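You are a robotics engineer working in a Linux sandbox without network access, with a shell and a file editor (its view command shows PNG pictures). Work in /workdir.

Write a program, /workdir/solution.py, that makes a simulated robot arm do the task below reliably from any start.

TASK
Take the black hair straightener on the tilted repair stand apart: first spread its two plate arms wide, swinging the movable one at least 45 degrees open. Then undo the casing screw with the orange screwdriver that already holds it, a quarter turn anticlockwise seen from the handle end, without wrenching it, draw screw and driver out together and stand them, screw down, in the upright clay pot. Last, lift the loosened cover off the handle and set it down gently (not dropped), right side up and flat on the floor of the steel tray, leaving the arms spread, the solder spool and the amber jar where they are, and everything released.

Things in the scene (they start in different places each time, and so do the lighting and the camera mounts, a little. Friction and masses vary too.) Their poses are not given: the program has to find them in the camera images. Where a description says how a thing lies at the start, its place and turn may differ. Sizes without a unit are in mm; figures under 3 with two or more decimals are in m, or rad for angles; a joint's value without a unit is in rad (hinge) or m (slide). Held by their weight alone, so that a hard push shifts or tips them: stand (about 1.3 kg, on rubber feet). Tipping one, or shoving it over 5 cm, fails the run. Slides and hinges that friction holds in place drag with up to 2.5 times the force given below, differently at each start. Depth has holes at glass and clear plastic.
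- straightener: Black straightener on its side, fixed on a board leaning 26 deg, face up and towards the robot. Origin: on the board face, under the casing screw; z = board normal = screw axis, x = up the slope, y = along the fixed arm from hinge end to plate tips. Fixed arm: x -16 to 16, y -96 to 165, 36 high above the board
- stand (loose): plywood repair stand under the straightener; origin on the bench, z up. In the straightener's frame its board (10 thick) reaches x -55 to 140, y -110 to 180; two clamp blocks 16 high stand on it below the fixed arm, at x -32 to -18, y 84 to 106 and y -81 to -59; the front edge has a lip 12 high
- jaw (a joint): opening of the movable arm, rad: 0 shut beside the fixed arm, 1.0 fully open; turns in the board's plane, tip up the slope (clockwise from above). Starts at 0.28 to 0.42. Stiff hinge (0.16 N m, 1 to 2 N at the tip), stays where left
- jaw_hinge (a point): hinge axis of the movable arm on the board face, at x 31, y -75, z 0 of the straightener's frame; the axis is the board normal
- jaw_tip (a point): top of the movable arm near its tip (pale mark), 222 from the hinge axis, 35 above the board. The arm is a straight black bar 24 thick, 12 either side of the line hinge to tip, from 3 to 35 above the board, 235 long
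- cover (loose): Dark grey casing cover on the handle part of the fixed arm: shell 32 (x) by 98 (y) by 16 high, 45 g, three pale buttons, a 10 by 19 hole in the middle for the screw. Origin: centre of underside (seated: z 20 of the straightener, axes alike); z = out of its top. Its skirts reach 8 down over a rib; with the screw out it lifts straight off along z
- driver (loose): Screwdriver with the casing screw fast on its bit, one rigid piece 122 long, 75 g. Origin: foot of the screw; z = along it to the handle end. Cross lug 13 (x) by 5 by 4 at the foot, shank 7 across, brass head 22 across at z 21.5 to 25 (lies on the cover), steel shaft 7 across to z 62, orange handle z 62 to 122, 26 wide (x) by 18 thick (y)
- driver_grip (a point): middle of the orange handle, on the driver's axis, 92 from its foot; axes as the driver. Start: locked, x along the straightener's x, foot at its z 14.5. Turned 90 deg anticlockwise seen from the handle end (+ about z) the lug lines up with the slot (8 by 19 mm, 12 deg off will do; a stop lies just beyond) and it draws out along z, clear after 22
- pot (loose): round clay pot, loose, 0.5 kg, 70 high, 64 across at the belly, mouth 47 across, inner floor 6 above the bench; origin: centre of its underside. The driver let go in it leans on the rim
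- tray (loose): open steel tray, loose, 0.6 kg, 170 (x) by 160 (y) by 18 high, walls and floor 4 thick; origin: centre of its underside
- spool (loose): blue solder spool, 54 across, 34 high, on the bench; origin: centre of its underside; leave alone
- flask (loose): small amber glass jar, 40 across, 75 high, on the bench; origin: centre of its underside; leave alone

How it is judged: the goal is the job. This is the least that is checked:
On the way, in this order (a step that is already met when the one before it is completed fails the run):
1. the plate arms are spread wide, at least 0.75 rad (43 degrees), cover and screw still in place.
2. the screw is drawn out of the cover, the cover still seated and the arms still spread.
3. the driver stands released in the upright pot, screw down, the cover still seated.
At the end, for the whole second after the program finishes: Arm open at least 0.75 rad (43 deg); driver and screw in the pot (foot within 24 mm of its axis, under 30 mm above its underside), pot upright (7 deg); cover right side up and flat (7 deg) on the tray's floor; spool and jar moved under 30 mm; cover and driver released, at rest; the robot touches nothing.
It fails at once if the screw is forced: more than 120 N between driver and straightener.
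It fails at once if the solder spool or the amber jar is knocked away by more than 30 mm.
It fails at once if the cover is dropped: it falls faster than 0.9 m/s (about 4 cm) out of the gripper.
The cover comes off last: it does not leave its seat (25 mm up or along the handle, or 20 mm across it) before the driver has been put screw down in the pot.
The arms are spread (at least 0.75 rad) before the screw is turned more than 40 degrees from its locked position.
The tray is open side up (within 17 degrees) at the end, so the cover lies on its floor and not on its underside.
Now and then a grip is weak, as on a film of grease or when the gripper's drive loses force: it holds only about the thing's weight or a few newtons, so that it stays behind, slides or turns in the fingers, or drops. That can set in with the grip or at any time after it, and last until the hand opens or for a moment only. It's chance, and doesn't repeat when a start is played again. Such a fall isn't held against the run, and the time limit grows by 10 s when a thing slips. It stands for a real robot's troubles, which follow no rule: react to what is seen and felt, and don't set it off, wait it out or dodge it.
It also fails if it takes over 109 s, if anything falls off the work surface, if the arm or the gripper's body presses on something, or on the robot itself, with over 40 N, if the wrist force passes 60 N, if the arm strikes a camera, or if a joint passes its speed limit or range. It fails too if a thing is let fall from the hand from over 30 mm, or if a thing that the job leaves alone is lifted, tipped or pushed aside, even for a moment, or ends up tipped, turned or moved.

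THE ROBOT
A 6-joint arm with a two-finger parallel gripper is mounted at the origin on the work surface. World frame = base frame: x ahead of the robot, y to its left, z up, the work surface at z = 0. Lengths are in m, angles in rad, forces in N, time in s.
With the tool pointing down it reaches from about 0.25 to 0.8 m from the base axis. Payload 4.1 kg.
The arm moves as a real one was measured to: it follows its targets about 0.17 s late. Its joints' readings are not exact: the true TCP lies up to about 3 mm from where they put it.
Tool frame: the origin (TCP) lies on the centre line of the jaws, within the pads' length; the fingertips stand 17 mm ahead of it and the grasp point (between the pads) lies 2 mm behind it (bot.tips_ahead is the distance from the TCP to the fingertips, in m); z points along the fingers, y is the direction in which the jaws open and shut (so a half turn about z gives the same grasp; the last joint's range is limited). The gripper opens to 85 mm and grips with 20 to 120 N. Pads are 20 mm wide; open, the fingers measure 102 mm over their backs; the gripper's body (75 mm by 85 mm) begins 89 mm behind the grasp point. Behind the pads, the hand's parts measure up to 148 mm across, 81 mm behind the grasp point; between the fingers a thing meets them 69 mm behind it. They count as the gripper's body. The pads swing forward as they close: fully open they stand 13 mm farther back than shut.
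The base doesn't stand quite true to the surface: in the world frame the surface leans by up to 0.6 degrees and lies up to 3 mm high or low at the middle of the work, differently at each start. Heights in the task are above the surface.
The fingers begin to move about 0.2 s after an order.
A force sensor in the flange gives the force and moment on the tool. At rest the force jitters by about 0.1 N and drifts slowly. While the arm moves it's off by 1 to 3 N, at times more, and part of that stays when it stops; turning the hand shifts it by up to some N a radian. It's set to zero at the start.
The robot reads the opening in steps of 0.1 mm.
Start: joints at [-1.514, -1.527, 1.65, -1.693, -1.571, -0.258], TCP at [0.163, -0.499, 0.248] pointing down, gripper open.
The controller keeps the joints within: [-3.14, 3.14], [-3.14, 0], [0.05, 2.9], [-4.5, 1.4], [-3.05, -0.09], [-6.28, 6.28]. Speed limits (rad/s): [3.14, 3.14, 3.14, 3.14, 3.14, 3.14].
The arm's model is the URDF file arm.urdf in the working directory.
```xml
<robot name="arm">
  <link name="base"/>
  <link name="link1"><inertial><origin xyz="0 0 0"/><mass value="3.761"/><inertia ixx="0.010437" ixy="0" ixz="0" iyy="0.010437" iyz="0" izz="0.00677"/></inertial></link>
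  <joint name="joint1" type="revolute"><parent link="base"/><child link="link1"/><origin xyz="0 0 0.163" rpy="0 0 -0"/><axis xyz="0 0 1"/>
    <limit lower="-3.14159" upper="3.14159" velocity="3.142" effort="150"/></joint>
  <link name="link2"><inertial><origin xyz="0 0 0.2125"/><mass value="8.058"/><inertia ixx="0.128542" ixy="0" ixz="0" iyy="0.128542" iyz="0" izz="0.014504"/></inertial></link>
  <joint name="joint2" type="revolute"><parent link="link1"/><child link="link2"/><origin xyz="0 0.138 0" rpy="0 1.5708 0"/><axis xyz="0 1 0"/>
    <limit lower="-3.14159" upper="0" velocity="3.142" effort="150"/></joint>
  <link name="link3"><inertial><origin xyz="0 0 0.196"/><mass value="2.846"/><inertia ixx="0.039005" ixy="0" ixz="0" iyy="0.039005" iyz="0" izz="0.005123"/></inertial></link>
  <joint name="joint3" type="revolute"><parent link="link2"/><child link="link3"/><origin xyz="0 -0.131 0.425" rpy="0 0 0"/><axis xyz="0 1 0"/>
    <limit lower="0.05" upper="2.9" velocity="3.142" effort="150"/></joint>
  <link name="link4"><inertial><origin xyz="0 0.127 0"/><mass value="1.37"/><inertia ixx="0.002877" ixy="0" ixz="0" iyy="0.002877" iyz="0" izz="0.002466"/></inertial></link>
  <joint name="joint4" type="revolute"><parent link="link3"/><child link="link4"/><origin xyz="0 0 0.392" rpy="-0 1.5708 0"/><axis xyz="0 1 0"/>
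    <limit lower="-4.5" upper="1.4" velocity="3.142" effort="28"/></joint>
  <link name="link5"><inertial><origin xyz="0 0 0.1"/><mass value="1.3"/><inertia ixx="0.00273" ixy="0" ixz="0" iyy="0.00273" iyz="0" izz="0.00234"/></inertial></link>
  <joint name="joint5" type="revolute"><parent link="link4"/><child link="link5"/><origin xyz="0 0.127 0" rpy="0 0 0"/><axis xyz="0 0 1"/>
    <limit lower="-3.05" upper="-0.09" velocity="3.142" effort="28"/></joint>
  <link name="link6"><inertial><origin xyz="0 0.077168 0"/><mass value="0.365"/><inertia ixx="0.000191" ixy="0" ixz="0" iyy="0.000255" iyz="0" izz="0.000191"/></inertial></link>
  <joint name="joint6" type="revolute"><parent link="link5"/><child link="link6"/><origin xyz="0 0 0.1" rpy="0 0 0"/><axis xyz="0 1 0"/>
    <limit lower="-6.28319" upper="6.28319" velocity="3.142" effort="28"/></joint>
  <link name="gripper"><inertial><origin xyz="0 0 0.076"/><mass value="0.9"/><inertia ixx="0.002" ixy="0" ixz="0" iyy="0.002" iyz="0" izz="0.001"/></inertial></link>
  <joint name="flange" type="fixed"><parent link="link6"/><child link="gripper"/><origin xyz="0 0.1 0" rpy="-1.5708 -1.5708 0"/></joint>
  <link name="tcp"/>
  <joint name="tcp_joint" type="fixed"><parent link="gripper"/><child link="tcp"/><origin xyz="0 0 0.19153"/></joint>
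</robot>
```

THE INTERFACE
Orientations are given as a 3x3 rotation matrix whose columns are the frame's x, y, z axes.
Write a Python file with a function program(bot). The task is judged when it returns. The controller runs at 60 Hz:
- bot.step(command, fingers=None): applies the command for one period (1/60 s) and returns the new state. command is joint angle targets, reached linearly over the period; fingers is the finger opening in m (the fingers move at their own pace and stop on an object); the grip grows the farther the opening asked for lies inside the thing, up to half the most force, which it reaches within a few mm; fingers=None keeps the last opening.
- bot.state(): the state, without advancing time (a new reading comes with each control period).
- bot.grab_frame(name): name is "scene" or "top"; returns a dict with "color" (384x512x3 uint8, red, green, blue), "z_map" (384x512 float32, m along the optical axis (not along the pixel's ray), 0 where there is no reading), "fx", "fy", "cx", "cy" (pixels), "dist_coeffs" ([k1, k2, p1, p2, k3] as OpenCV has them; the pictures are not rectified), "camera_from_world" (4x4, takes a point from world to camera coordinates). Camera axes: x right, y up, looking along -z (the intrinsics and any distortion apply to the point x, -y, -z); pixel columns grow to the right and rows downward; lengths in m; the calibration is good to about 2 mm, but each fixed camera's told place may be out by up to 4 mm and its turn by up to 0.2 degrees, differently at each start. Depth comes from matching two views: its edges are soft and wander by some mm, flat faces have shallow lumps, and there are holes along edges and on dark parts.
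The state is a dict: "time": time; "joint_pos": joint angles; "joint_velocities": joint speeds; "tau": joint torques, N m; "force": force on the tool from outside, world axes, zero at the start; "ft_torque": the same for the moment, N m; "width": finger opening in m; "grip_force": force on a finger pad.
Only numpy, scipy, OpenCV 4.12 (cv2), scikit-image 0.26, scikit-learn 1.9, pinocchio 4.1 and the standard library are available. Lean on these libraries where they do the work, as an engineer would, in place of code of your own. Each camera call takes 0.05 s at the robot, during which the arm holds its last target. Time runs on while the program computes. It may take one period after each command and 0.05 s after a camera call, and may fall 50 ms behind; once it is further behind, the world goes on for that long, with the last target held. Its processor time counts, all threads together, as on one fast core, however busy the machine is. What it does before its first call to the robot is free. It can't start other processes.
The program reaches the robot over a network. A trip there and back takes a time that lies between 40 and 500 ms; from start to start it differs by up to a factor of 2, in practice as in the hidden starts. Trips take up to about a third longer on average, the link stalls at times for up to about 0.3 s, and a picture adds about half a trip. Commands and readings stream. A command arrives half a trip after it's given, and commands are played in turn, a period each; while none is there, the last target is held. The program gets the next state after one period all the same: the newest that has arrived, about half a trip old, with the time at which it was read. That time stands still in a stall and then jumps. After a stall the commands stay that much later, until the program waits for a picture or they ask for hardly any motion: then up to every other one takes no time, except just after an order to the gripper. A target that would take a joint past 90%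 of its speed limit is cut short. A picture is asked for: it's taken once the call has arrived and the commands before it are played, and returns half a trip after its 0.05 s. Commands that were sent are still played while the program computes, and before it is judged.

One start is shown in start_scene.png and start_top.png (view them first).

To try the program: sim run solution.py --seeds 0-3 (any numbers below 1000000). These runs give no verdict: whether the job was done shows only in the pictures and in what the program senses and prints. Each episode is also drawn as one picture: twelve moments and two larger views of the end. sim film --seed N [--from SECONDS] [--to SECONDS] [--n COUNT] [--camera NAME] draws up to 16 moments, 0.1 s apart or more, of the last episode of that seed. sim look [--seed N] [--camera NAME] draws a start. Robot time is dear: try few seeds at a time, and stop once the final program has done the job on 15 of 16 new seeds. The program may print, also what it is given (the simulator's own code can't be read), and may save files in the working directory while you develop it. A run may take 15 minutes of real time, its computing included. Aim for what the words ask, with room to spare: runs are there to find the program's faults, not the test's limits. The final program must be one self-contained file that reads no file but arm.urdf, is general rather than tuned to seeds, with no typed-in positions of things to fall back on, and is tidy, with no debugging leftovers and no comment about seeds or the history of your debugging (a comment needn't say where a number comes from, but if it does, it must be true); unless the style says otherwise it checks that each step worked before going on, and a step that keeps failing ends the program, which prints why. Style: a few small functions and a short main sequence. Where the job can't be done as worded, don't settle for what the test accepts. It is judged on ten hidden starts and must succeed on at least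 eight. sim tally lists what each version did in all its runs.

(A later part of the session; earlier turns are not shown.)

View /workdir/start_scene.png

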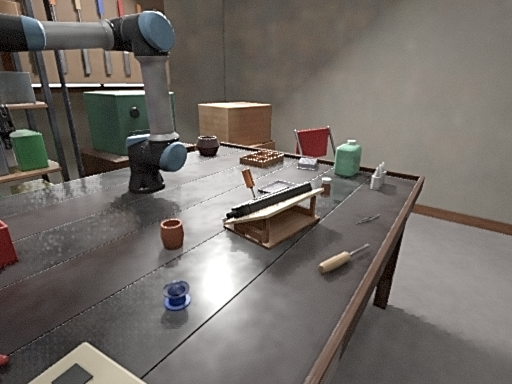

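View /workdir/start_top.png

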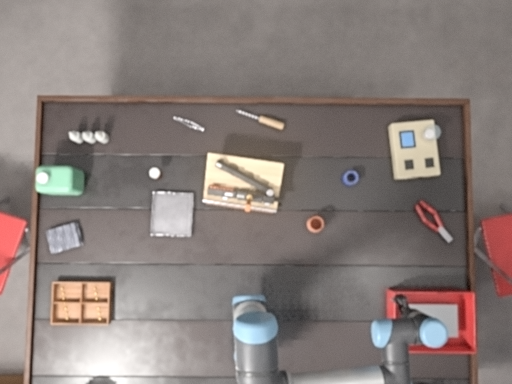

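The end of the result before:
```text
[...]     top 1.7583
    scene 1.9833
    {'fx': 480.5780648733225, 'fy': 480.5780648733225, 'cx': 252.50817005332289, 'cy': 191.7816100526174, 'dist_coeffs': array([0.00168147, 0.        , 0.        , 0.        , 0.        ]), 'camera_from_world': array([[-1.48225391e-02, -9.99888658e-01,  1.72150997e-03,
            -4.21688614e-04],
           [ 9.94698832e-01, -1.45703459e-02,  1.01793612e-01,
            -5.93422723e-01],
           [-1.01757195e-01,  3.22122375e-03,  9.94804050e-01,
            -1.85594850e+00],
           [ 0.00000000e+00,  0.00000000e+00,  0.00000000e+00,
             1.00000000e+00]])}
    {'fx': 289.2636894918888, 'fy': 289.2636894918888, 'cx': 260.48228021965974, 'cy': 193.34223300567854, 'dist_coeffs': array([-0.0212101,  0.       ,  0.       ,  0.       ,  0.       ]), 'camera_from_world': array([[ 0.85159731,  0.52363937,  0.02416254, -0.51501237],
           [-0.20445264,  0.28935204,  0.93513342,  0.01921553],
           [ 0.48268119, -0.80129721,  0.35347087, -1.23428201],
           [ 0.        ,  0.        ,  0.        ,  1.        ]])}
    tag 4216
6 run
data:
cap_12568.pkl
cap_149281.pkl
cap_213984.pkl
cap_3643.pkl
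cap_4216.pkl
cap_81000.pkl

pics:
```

```bash
cd /workdir/data; i=0; for t in 81000 149281 213984 3643 12568 4216; do mv cap_$t.pkl s$i.pkl; i=$((i+1)); done; cd ..
cat > dev/v1.py <<'E'
import pickle,numpy as np,cv2
D=[pickle.load(open(f'data/s{i}.pkl','rb')) for i in range(6)]
for n in ['top','scene']:
    ims=[d[n][0]['color'][:,:,::-1] for d in D]
    cv2.imwrite(f'pics/all_{n}.png',np.vstack([np.hstack(ims[:3]),np.hstack(ims[3:])]))
E
python3 dev/v1.py; python3 -c "import matplotlib; print(matplotlib.__version__)"
```

View /workdir/pics/all_top.png

View /workdir/pics/all_scene.png

```text
Traceback (most recent call last):
  File "<string>", line 1, in <module>
    import matplotlib; print(matplotlib.__version__)
    ^^^^^^^^^^^^^^^^^
ModuleNotFoundError: No module named 'matplotlib'
```

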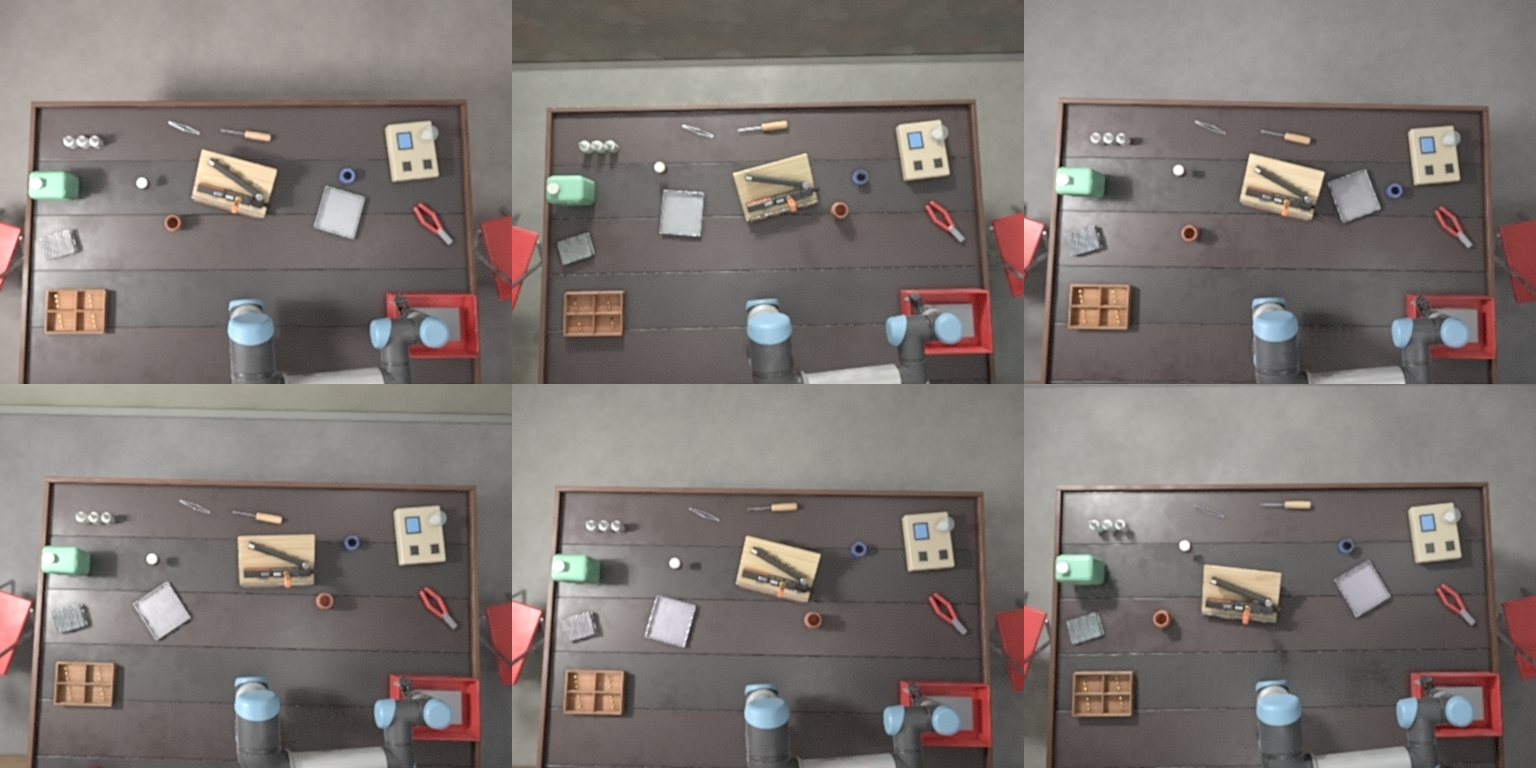

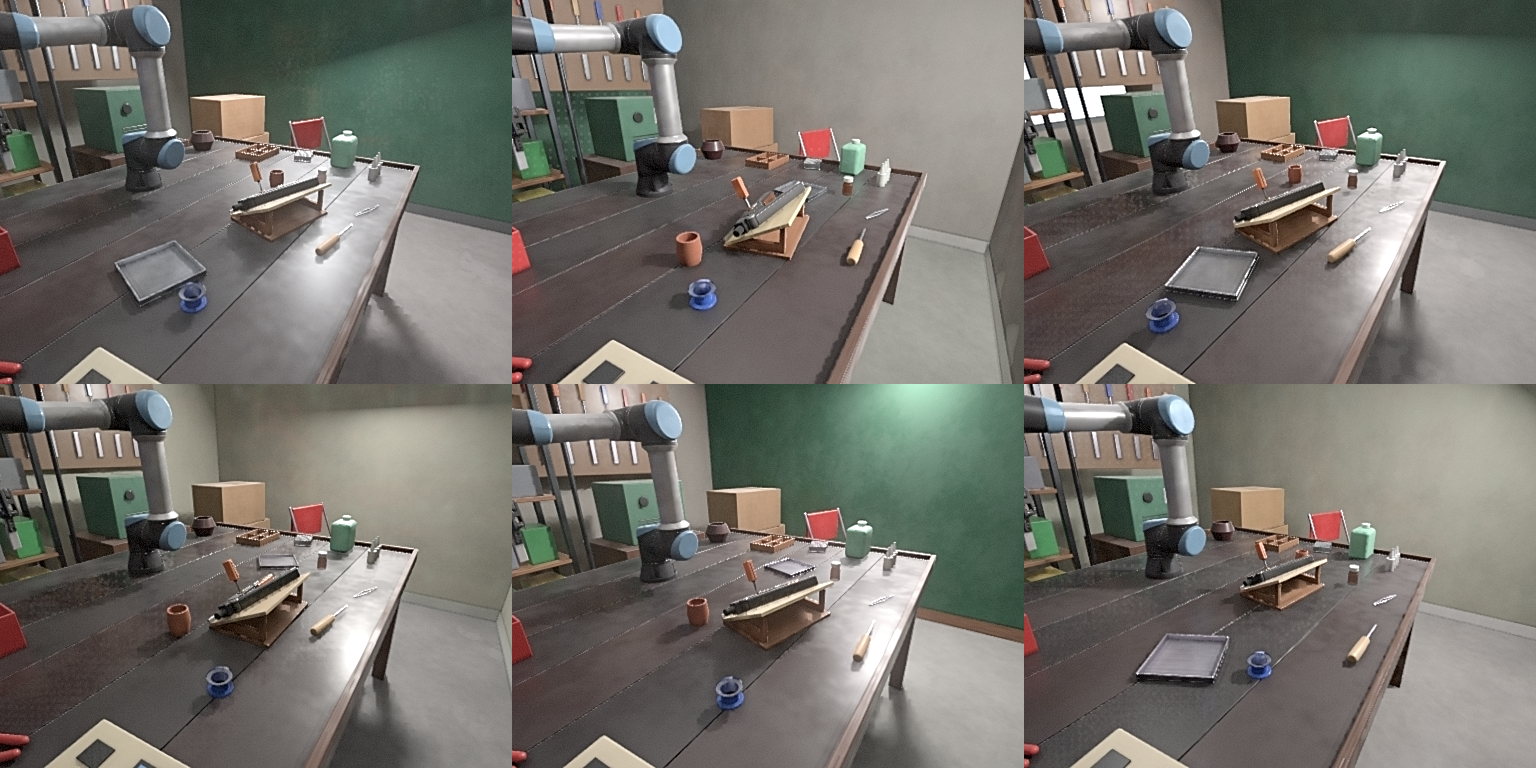

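```bash
cd /workdir; cat > dev/common.py <<'E'
import pickle,numpy as np,cv2
def load(i): return pickle.load(open(f'data/s{i}.pkl','rb'))
def merge(fs):
    f=dict(fs[0]); z=np.stack([x['z_map'] for x in fs]); n=(z>0).sum(0)
    f['z_map']=z.sum(0)/np.maximum(n,1); f['color']=np.mean([x['color'] for x in fs],0); return f
def cloud(f):
    K=np.array([[f['fx'],0,f['cx']],[0,f['fy'],f['cy']],[0,0,1]])
    v,u=np.mgrid[:384,:512]
    n=cv2.undistortPoints(np.stack([u,v],-1).reshape(-1,1,2).astype(float),K,f['dist_coeffs']).reshape(384,512,2)
    z=f['z_map']; P=np.stack([n[...,0]*z,-n[...,1]*z,-z],-1)
    T=np.linalg.inv(f['camera_from_world']); W=P@T[:3,:3].T+T[:3,3]; W[z==0]=np.nan; return W
E
cat > dev/v2.py <<'E'
from common import *
rows=[]
for i in [0,1]:
    d=load(i); f=merge(d['top']); W=cloud(f)
    z=np.stack([x['z_map'] for x in d['top']]); print('temporal',np.median(z[:,230:290,150:350].std(0)), 'spatial',np.nanstd(W[240:290,150:350,2]),np.nanmean(W[240:290,150:350,2]), np.stack([x['color'] for x in d['top']]).std(0).mean())
    sl=np.s_[135:245,125:375]
    h=cv2.applyColorMap(np.clip(np.nan_to_num((W[...,2]+.01)/.19*255),0,255).astype('u1'),cv2.COLORMAP_TURBO); h[np.isnan(W[...,2])]=0
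    rows+= [cv2.resize(f['color'][sl][...,::-1].astype('u1'),None,fx=5,fy=5,interpolation=cv2.INTER_CUBIC),cv2.resize(h[sl],None,fx=5,fy=5,interpolation=0)]
cv2.imwrite('pics/a.png',np.vstack(rows[:2]));cv2.imwrite('pics/b.png',np.vstack(rows[2:]))
rows=[]
for i in [0,1]:
    d=load(i); f=merge(d['scene']); W=cloud(f)
    sl=np.s_[155:275,195:345]
    h=cv2.applyColorMap(np.clip(np.nan_to_num((W[...,2]+.01)/.19*255),0,255).astype('u1'),cv2.COLORMAP_TURBO); h[np.isnan(W[...,2])]=0
    rows+= [np.hstack([cv2.resize(f['color'][sl][...,::-1].astype('u1'),None,fx=5,fy=5,interpolation=cv2.INTER_CUBIC),cv2.resize(h[sl],None,fx=5,fy=5,interpolation=0)])]
cv2.imwrite('pics/c.png',np.vstack(rows))
E
python3 dev/v2.py
```

View /workdir/pics/a.png

View /workdir/pics/b.png

View /workdir/pics/c.png

```text
temporal 0.00409144 spatial 0.00409076927818977 0.005518698454477346 1.366441341272194
temporal 0.004203632 spatial 0.004180409143480506 0.00015741519636587164 1.4954899609050196
```

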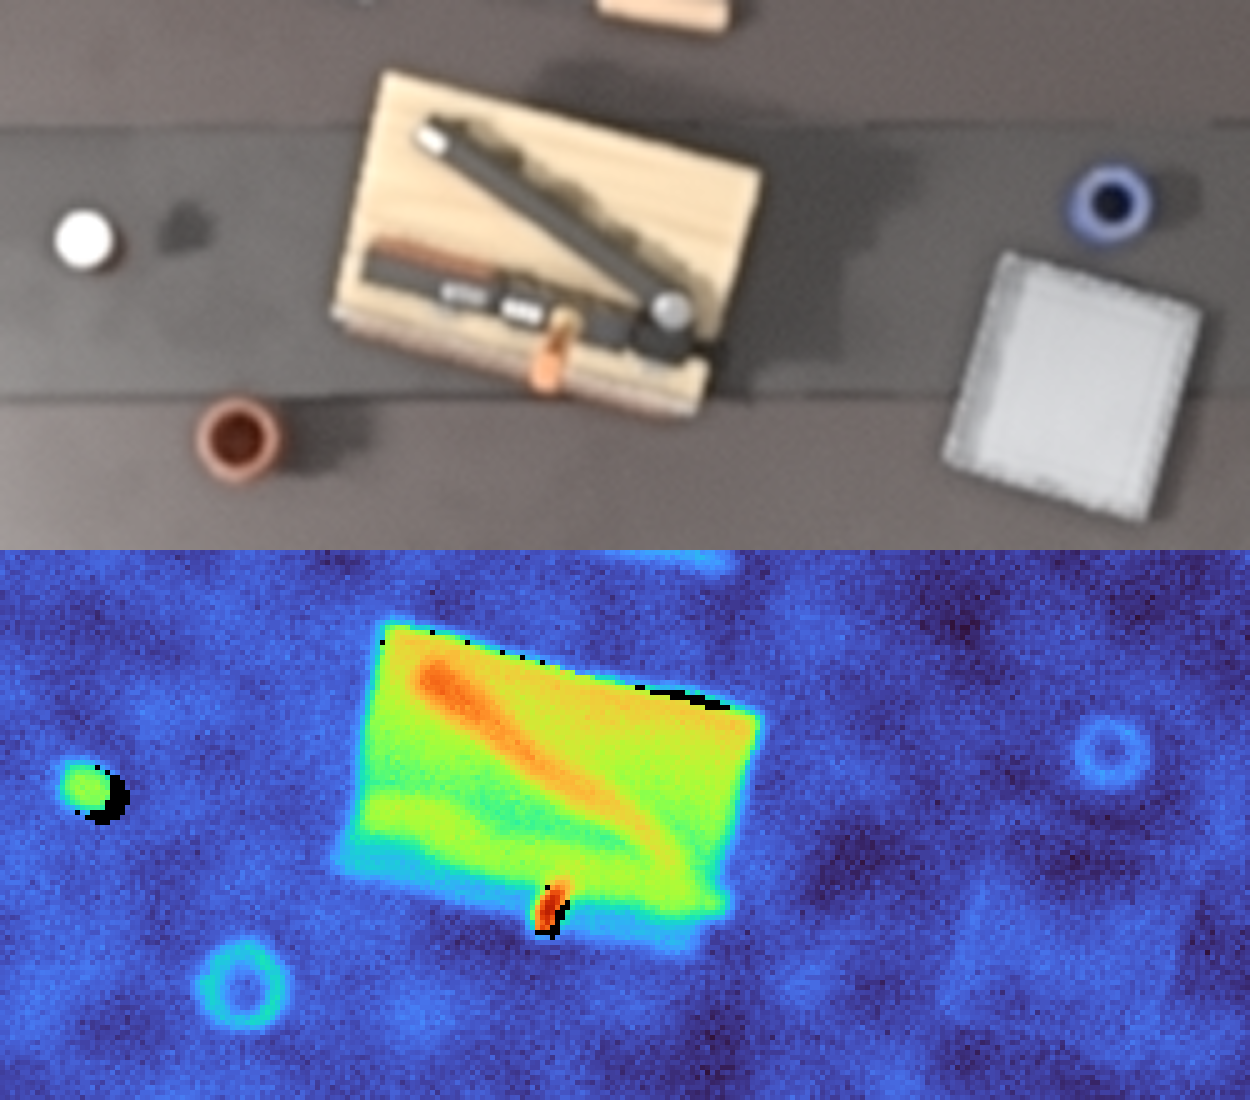

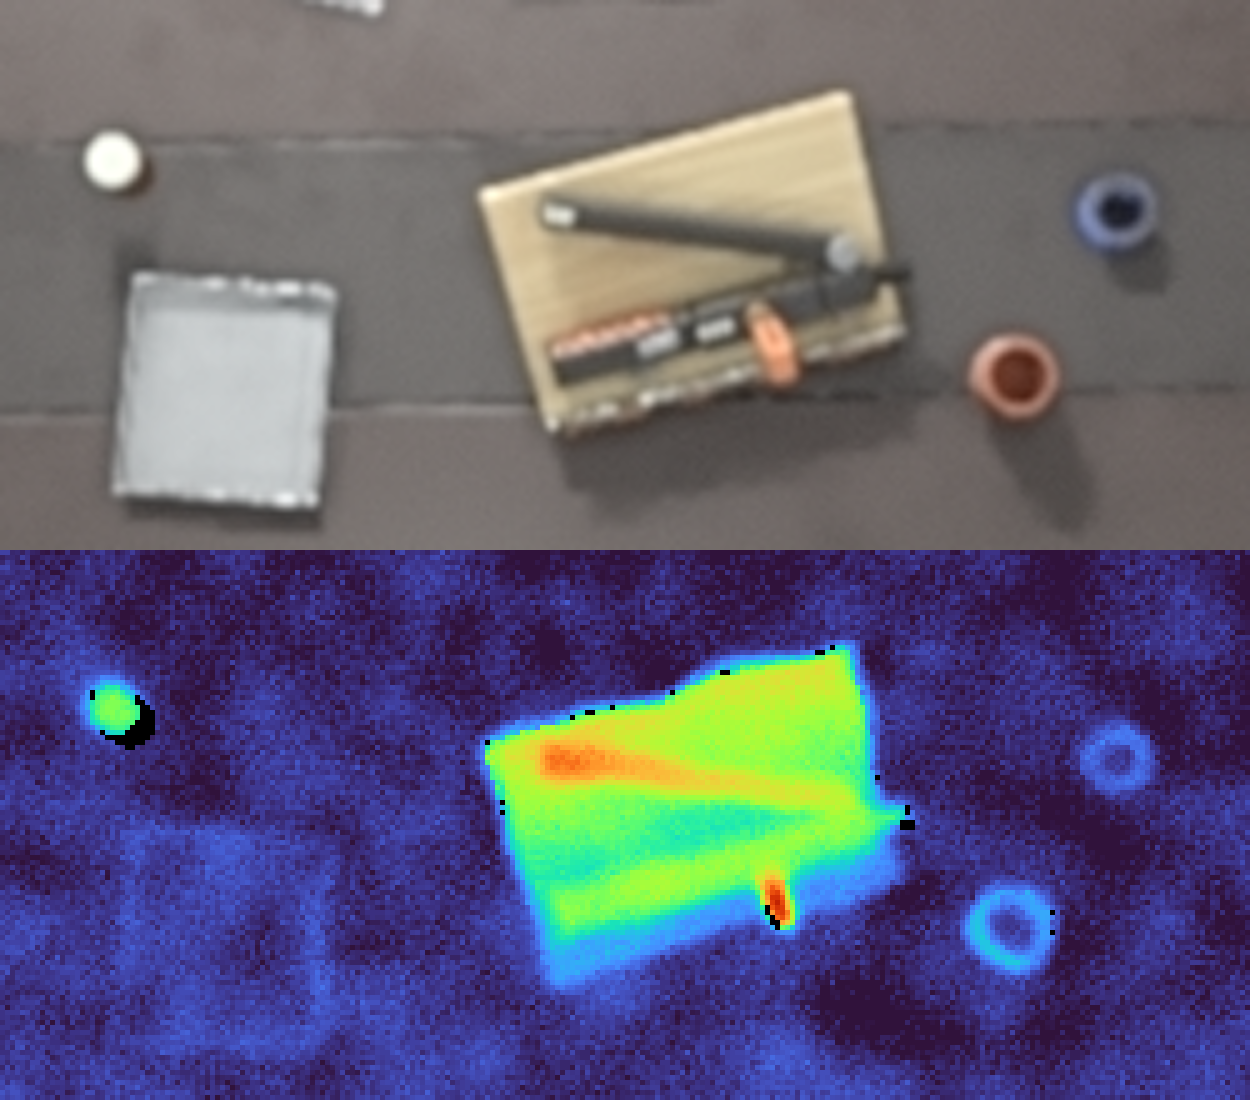

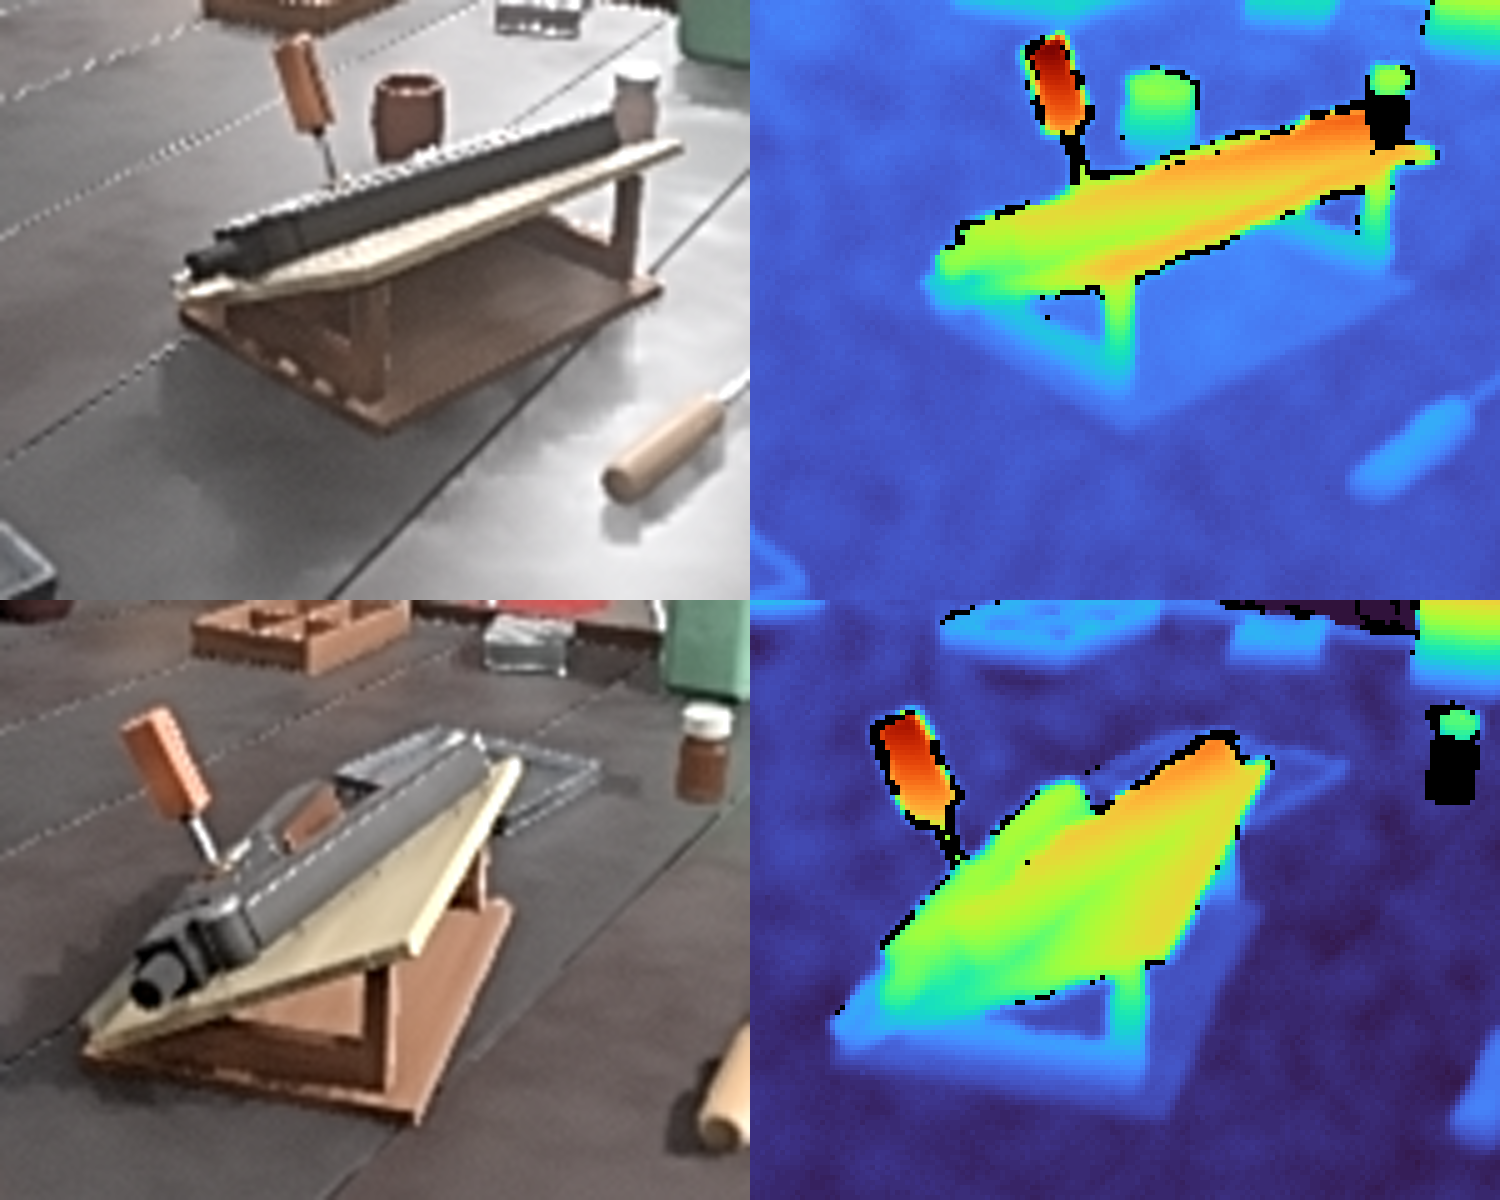

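```bash
cd /workdir; cat > dev/see.py <<'E'
import cv2
import numpy as np
import pinocchio as pin
from scipy import ndimage, optimize
from scipy.spatial.transform import Rotation

MM = 1e-3
DT = 1 / 60
X, Y, Z = np.eye(3)
LEAN = np.radians(26)
HINGE = np.array([31, -75, 0]) * MM


class Failed(Exception):
    """A step could not be done."""


def shift(x=0.0, y=0.0, z=0.0):
    """Translation, in mm."""
    return pin.SE3(np.eye(3), np.array([x, y, z]) * MM)


def turn(axis, angle):
    return pin.SE3(pin.exp3(axis * angle), np.zeros(3))


def at(point, yaw=0.0):
    return pin.SE3(pin.exp3(Z * yaw), np.array(point, float))


def apply(pose, points):
    return points @ pose.rotation.T + pose.translation


class View:
    """A camera's picture, averaged over a few frames, with a world point for each pixel."""

    def __init__(self, bot, name, count=1):
        frames = [bot.grab_frame(name) for _ in range(count)]
        f = frames[0]
        self.lens = np.array([[f["fx"], 0, f["cx"]], [0, f["fy"], f["cy"]], [0, 0, 1]]), f["dist_coeffs"]
        self.from_world = turn(X, np.pi) * pin.SE3(f["camera_from_world"])
        self.rgb = np.mean([g["color"] for g in frames], axis=0, dtype=np.float32) / 255
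        self.hue, self.sat, self.val = cv2.split(cv2.cvtColor(self.rgb, cv2.COLOR_RGB2HSV))
        depth = np.ma.masked_equal([g["z_map"] for g in frames], 0).mean(axis=0).filled(np.nan)
        pixels = np.indices(depth.shape, float)[::-1].reshape(2, -1).T
        rays = cv2.convertPointsToHomogeneous(cv2.undistortPoints(pixels[:, None].copy(), *self.lens))
        self.points = apply(self.from_world.inverse(), rays.reshape(*depth.shape, 3) * depth[..., None])
        x, y, z = np.moveaxis(self.points, -1, 0)
        self.in_reach = (x > 0.2) & (np.hypot(x, y) < 0.8)
        self.height = z - np.median(z[self.in_reach & (abs(z) < 0.02)])

    def sample(self, image, points):
        """The image's values where the world points are seen."""
        local = apply(self.from_world, points).reshape(-1, 3)
        pixels = cv2.projectPoints(local, np.zeros(3), np.zeros(3), *self.lens)[0][:, 0]
        return ndimage.map_coordinates(image, pixels.T[::-1], order=1).reshape(points.shape[:-1])


def blobs(mask, least):
    """The mask's connected parts of at least so many pixels, largest first."""
    labels, _ = ndimage.label(mask)
    sizes = np.bincount(labels.ravel())[1:]
    return [labels == i + 1 for i in np.argsort(-sizes) if sizes[i] >= least]


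def fit_outline(view, guess, edge, outward):
    """Slide and turn a pose on the bench until the picture darkens most sharply across its edge points."""
    pairs = np.array([edge - 2 * outward, edge + 2 * outward]) * MM
    def pose(p):
        return at(guess.translation + [p[0] * MM, p[1] * MM, 0], p[2] / 100) * at(-guess.translation) * guess
    def cost(p):
        inside, outside = view.sample(view.val, apply(pose(p), pairs))
        return np.mean(outside - inside)
    best = optimize.minimize(cost, np.zeros(3), method="Nelder-Mead",
                             options={"initial_simplex": 4 * np.eye(4, 3) - 1, "xatol": 0.05})
    return pose(best.x), -best.fun


def find_stand(view):
    """Pose of the straightener, from the outline of the plywood board."""
    wood = (view.hue > 28) & (view.hue < 65) & (view.sat > 0.12) & (view.height > 0.025) & view.in_reach
    for blob in blobs(ndimage.binary_closing(wood, iterations=5), 1500):
        points = view.points[blob & (view.height > 0.025)]
        centre, size, angle = cv2.minAreaRect(points[:, :2].astype(np.float32))
        yaw = np.radians((angle + 90 * (size[0] > size[1]) + 90) % 180 - 90)
        pose = at([*centre, 0], yaw) * turn(Y, -LEAN) * shift(-42.5, -35)
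        edge = np.vstack([np.linspace([140, -100, -10], [140, 170, -10], 60),
                          np.linspace([-40, 180, 0], [130, 180, 0], 40),
                          np.linspace([25, -110, 0], [130, -110, 0], 30)])
        outward = np.repeat([X, Y, -Y], [60, 40, 30], axis=0)
        face = ndimage.binary_erosion(wood & blob, iterations=3)
        face = np.c_[view.points[face][:, :2], view.height[face]]
        for k in (3,1):
            pose = at(Z * np.median(apply(pose.inverse(), face)[:, 2]) / np.cos(LEAN)) * pose
            g=pose
            pose, contrast = fit_outline(view, pose, edge, outward*k)
            print('   moved',(pose.translation-g.translation).round(4),contrast)
        return pose
    raise Failed("the stand is not in sight")


def jaw_angle(view, stand):
    x, y, z = (apply(stand.inverse(), view.points[view.height > 0.04]) - HINGE).T
    angle, radius = np.arctan2(x, y), np.hypot(x, y)
    bar = (abs(z - 0.036) < 0.016) & (abs(radius - 0.18) < 0.05) & (abs(angle - 0.65) < 0.52)
    if bar.sum() < 30:
        raise Failed("the movable arm is not in sight")
    return np.median(angle[bar])


def find_pot(view, stand):
    clay = ((view.hue + 10) % 360 < 38) & (view.sat > 0.25) & view.in_reach & ~on_stand(view.points, stand)
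    around = np.array([[np.cos(a), np.sin(a), 0] for a in np.arange(0, 2 * np.pi, 0.15)])
    fits = [fit_outline(view, at([*view.points[blob][:, :2].mean(axis=0), 0]), 23.5 * around + 70 * Z, -around)
            for blob in blobs(clay, 100)]
    print('   pots',[(p.translation.round(4),round(c,3)) for p,c in fits])
    return max(fits, key=lambda fit: fit[1])[0]


def on_stand(points, stand):
    ahead = np.cross(stand.rotation[:, 1], Z)
    offset = points - (stand * shift(42.5, 35)).translation
    return (abs(offset @ ahead) < 0.1) & (abs(offset @ stand.rotation[:, 1]) < 0.152)


def find_tray(view, stand):
    """Pose of the tray: the square of its size, off the stand, whose four sides all show as edges."""
    cell = 4 * MM
    grid = np.moveaxis(np.mgrid[0.12:0.85:cell, -0.7:0.7:cell, 0.018:1], 0, -1)[:, :, 0]
    slope = np.dstack(np.gradient(np.log(view.sample(view.val, grid) + 0.05)))
    slope[on_stand(grid, stand) | (view.sample(view.height, grid) > 0.03)] = 0
    best = 0, None
    for yaw in np.radians(np.arange(0, 90, 3)):
        sides = []
        for quarter in range(4):
            r = pin.exp3(Z * (yaw + quarter * np.pi / 2))[:2, :2]
            ends = np.rint(np.array([[82, -70], [82, 70]]) @ r.T * MM / cell + 30).astype(int)
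            line = cv2.line(np.zeros((61, 61), np.float32), ends[0, ::-1], ends[1, ::-1], 1, 2)
            sides.append(cv2.filter2D(np.minimum(abs(slope @ r[:, 0]), 0.15).astype(np.float32), -1, line / line.sum()))
        score = np.min(sides, axis=0) + np.mean(sides, axis=0)
        if score.max() > best[0]:
            best = score.max(), at(grid.reshape(-1, 3)[score.argmax()] * [1, 1, 0], yaw), score
    s=best[2].copy(); s[np.linalg.norm(grid-best[1].translation,axis=-1)<0.05]=0
    print('   tray',best[0],s.max())
    return best[1]
E
cat > dev/v3.py <<'E'
from common import load
from see import *
import time
class B:
    def __init__(s,d): s.d=d; s.i=0
    def grab_frame(s,n): s.i+=1; return s.d[n][s.i%4]
def px(v,P): return cv2.projectPoints(apply(v.from_world,P),np.zeros(3),np.zeros(3),*v.lens)[0][:,0]
def poly(im,v,T,P,c=(0,255,0),k=4): cv2.polylines(im,[np.rint((px(v,apply(T,np.array(P)*MM))+.5)*k-.5).astype(int)],True,c)
ims=[];sc=[]
for i in range(6):
    b=B(load(i)); t=time.process_time(); v=View(b,'top',2); t1=time.process_time()
    S=find_stand(v); a=jaw_angle(v,S); P=find_pot(v,S); t2=time.process_time();T=find_tray(v,S)
    print(i,S.translation.round(4),a,T.translation,t1-t,t2-t1,time.process_time()-t2)
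    s=View(b,'scene',2)
    print('   bench',np.nanmean(v.points[...,2]-v.height),np.nanmean(s.points[...,2]-s.height))
    im=cv2.resize((v.rgb[...,::-1]*255).astype('u1'),None,fx=4,fy=4,interpolation=cv2.INTER_CUBIC)
    i2=cv2.resize((s.rgb[...,::-1]*255).astype('u1'),None,fx=4,fy=4,interpolation=cv2.INTER_CUBIC)
    for m,w in((im,v),(i2,s)):
        poly(m,w,S,[[-55,-110,0],[140,-110,0],[140,180,0],[-55,180,0]])
        poly(m,w,S,[[-16,-49,36],[16,-49,36],[16,49,36],[-16,49,36]])
        for z in(76.5,136.5): poly(m,w,S,[[-13,-9,z],[13,-9,z],[13,9,z],[-13,9,z]],(255,0,0))
        poly(m,w,S,[[31,-75,35],[31+222*np.sin(a),-75+222*np.cos(a),35]],(0,0,255))
        poly(m,w,P,[[23.5*np.cos(u),23.5*np.sin(u),70] for u in np.arange(0,6.28,.2)])
        poly(m,w,T,[[-82,-82,18],[82,-82,18],[82,82,18],[-82,82,18]])
    ims.append(im[560:1060,480:1500]); sc.append(i2[620:1080,800:1340])
cv2.imwrite('pics/a.png',np.vstack([np.hstack(ims[i:i+2]) for i in(0,2,4)]))
cv2.imwrite('pics/b.png',np.vstack([np.hstack(sc[i:i+3]) for i in(0,3)]))
E
python3 dev/v3.py
```

View /workdir/pics/a.png

View /workdir/pics/b.png

```text
   moved [-0.0123  0.0003  0.    ] 0.5708094835281372
   moved [0.0015 0.0004 0.    ] 0.2376755028963089
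   pots [(array([0.2286, 0.6269, 0.    ]), np.float64(0.032)), (array([ 0.2337, -0.6997,  0.    ]), np.float64(0.032)), (array([0.4858, 0.295 , 0.    ]), np.float64(0.111))]
   tray 0.22192961 0.098336786
0 [0.5882 0.0394 0.0511] 0.39618429793331533 [ 0.524 -0.352  0.   ] 2.4885953250000004 0.16014784900000123 4.593376165999999
   bench 0.005819039744448862 0.0074794012004298265
   moved [-0.0097  0.0039  0.    ] 0.43713173270225525
   moved [0.0007 0.0001 0.    ] 0.20380735397338867
   pots [(array([ 0.2122, -0.6513,  0.    ]), np.float64(-0.009)), (array([0.2026, 0.6616, 0.    ]), np.float64(0.045)), (array([ 0.5236, -0.2867,  0.    ]), np.float64(0.094))]
   tray 0.20511483 0.09612673
1 [ 0.5898 -0.0832  0.0486] 0.41956459932446083 [0.528 0.332 0.   ] 2.1246544090000015 0.14533444699999976 2.386217981999998
   bench -0.0010668715806276818 -0.0013817955267925368
   moved [-0.0119  0.0027  0.    ] 0.5832981467247009
   moved [0.0016 0.0001 0.    ] 0.2421995997428894
   pots [(array([0.2116, 0.6262, 0.    ]), np.float64(0.054)), (array([ 0.2373, -0.635 ,  0.    ]), np.float64(0.019)), (array([0.4406, 0.3223, 0.    ]), np.float64(0.108))]
   tray 0.20955029 0.113258794
2 [ 0.5806 -0.0532  0.0529] 0.31776886633689955 [ 0.604 -0.32   0.   ] 1.559505411 0.1604701079999984 2.1573766840000026
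   bench 0.003966968862463727 -0.004002495775777364
   moved [-0.0106  0.0041  0.    ] 0.4862579107284546
   moved [ 0.0012 -0.0002  0.    ] 0.20813503861427307
   pots [(array([0.2311, 0.6228, 0.    ]), np.float64(0.021)), (array([ 0.213 , -0.6556,  0.    ]), np.float64(-0.001)), (array([ 0.4908, -0.2651,  0.    ]), np.float64(0.083))]
   tray 0.17081773 0.09963521
3 [ 0.607  -0.1123  0.0503] 0.3981488903569093 [0.44  0.372 0.   ] 0.5025573940000001 0.18047413100000043 3.6088633939999966
   bench -0.00395424048616988 -0.006294837912777452
   moved [-0.0143  0.0017  0.    ] 0.5533930063247681
   moved [0.0019 0.0001 0.    ] 0.2331000715494156
   pots [(array([0.2289, 0.6274, 0.    ]), np.float64(0.019)), (array([ 0.4371, -0.1815,  0.    ]), np.float64(0.117)), (array([ 0.2094, -0.6537,  0.    ]), np.float64(-0.0))]
   tray 0.22066303 0.09545788
4 [ 0.5878 -0.0664  0.0528] 0.29991859434769186 [0.42 0.36 0.  ] 0.18962630800000113 0.16171135499999423 2.9667266090000055
   bench 0.0017670523654313985 0.006972859149736443
   moved [-0.0082 -0.0032  0.    ] 0.4752669036388397
   moved [0.0007 0.0001 0.    ] 0.20920884609222412
   pots [(array([ 0.2144, -0.6537,  0.    ]), np.float64(-0.011)), (array([0.2078, 0.6442, 0.    ]), np.float64(0.052)), (array([0.4333, 0.4347, 0.    ]), np.float64(0.099))]
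   tray 0.210981 0.12847282
5 [0.4831 0.1007 0.0527] 0.3023839263212572 [ 0.544 -0.348  0.   ] 0.18539574300000083 0.14905349700000414 2.9761950579999947
   bench -0.0014159287260699929 -0.003320267607079152
```

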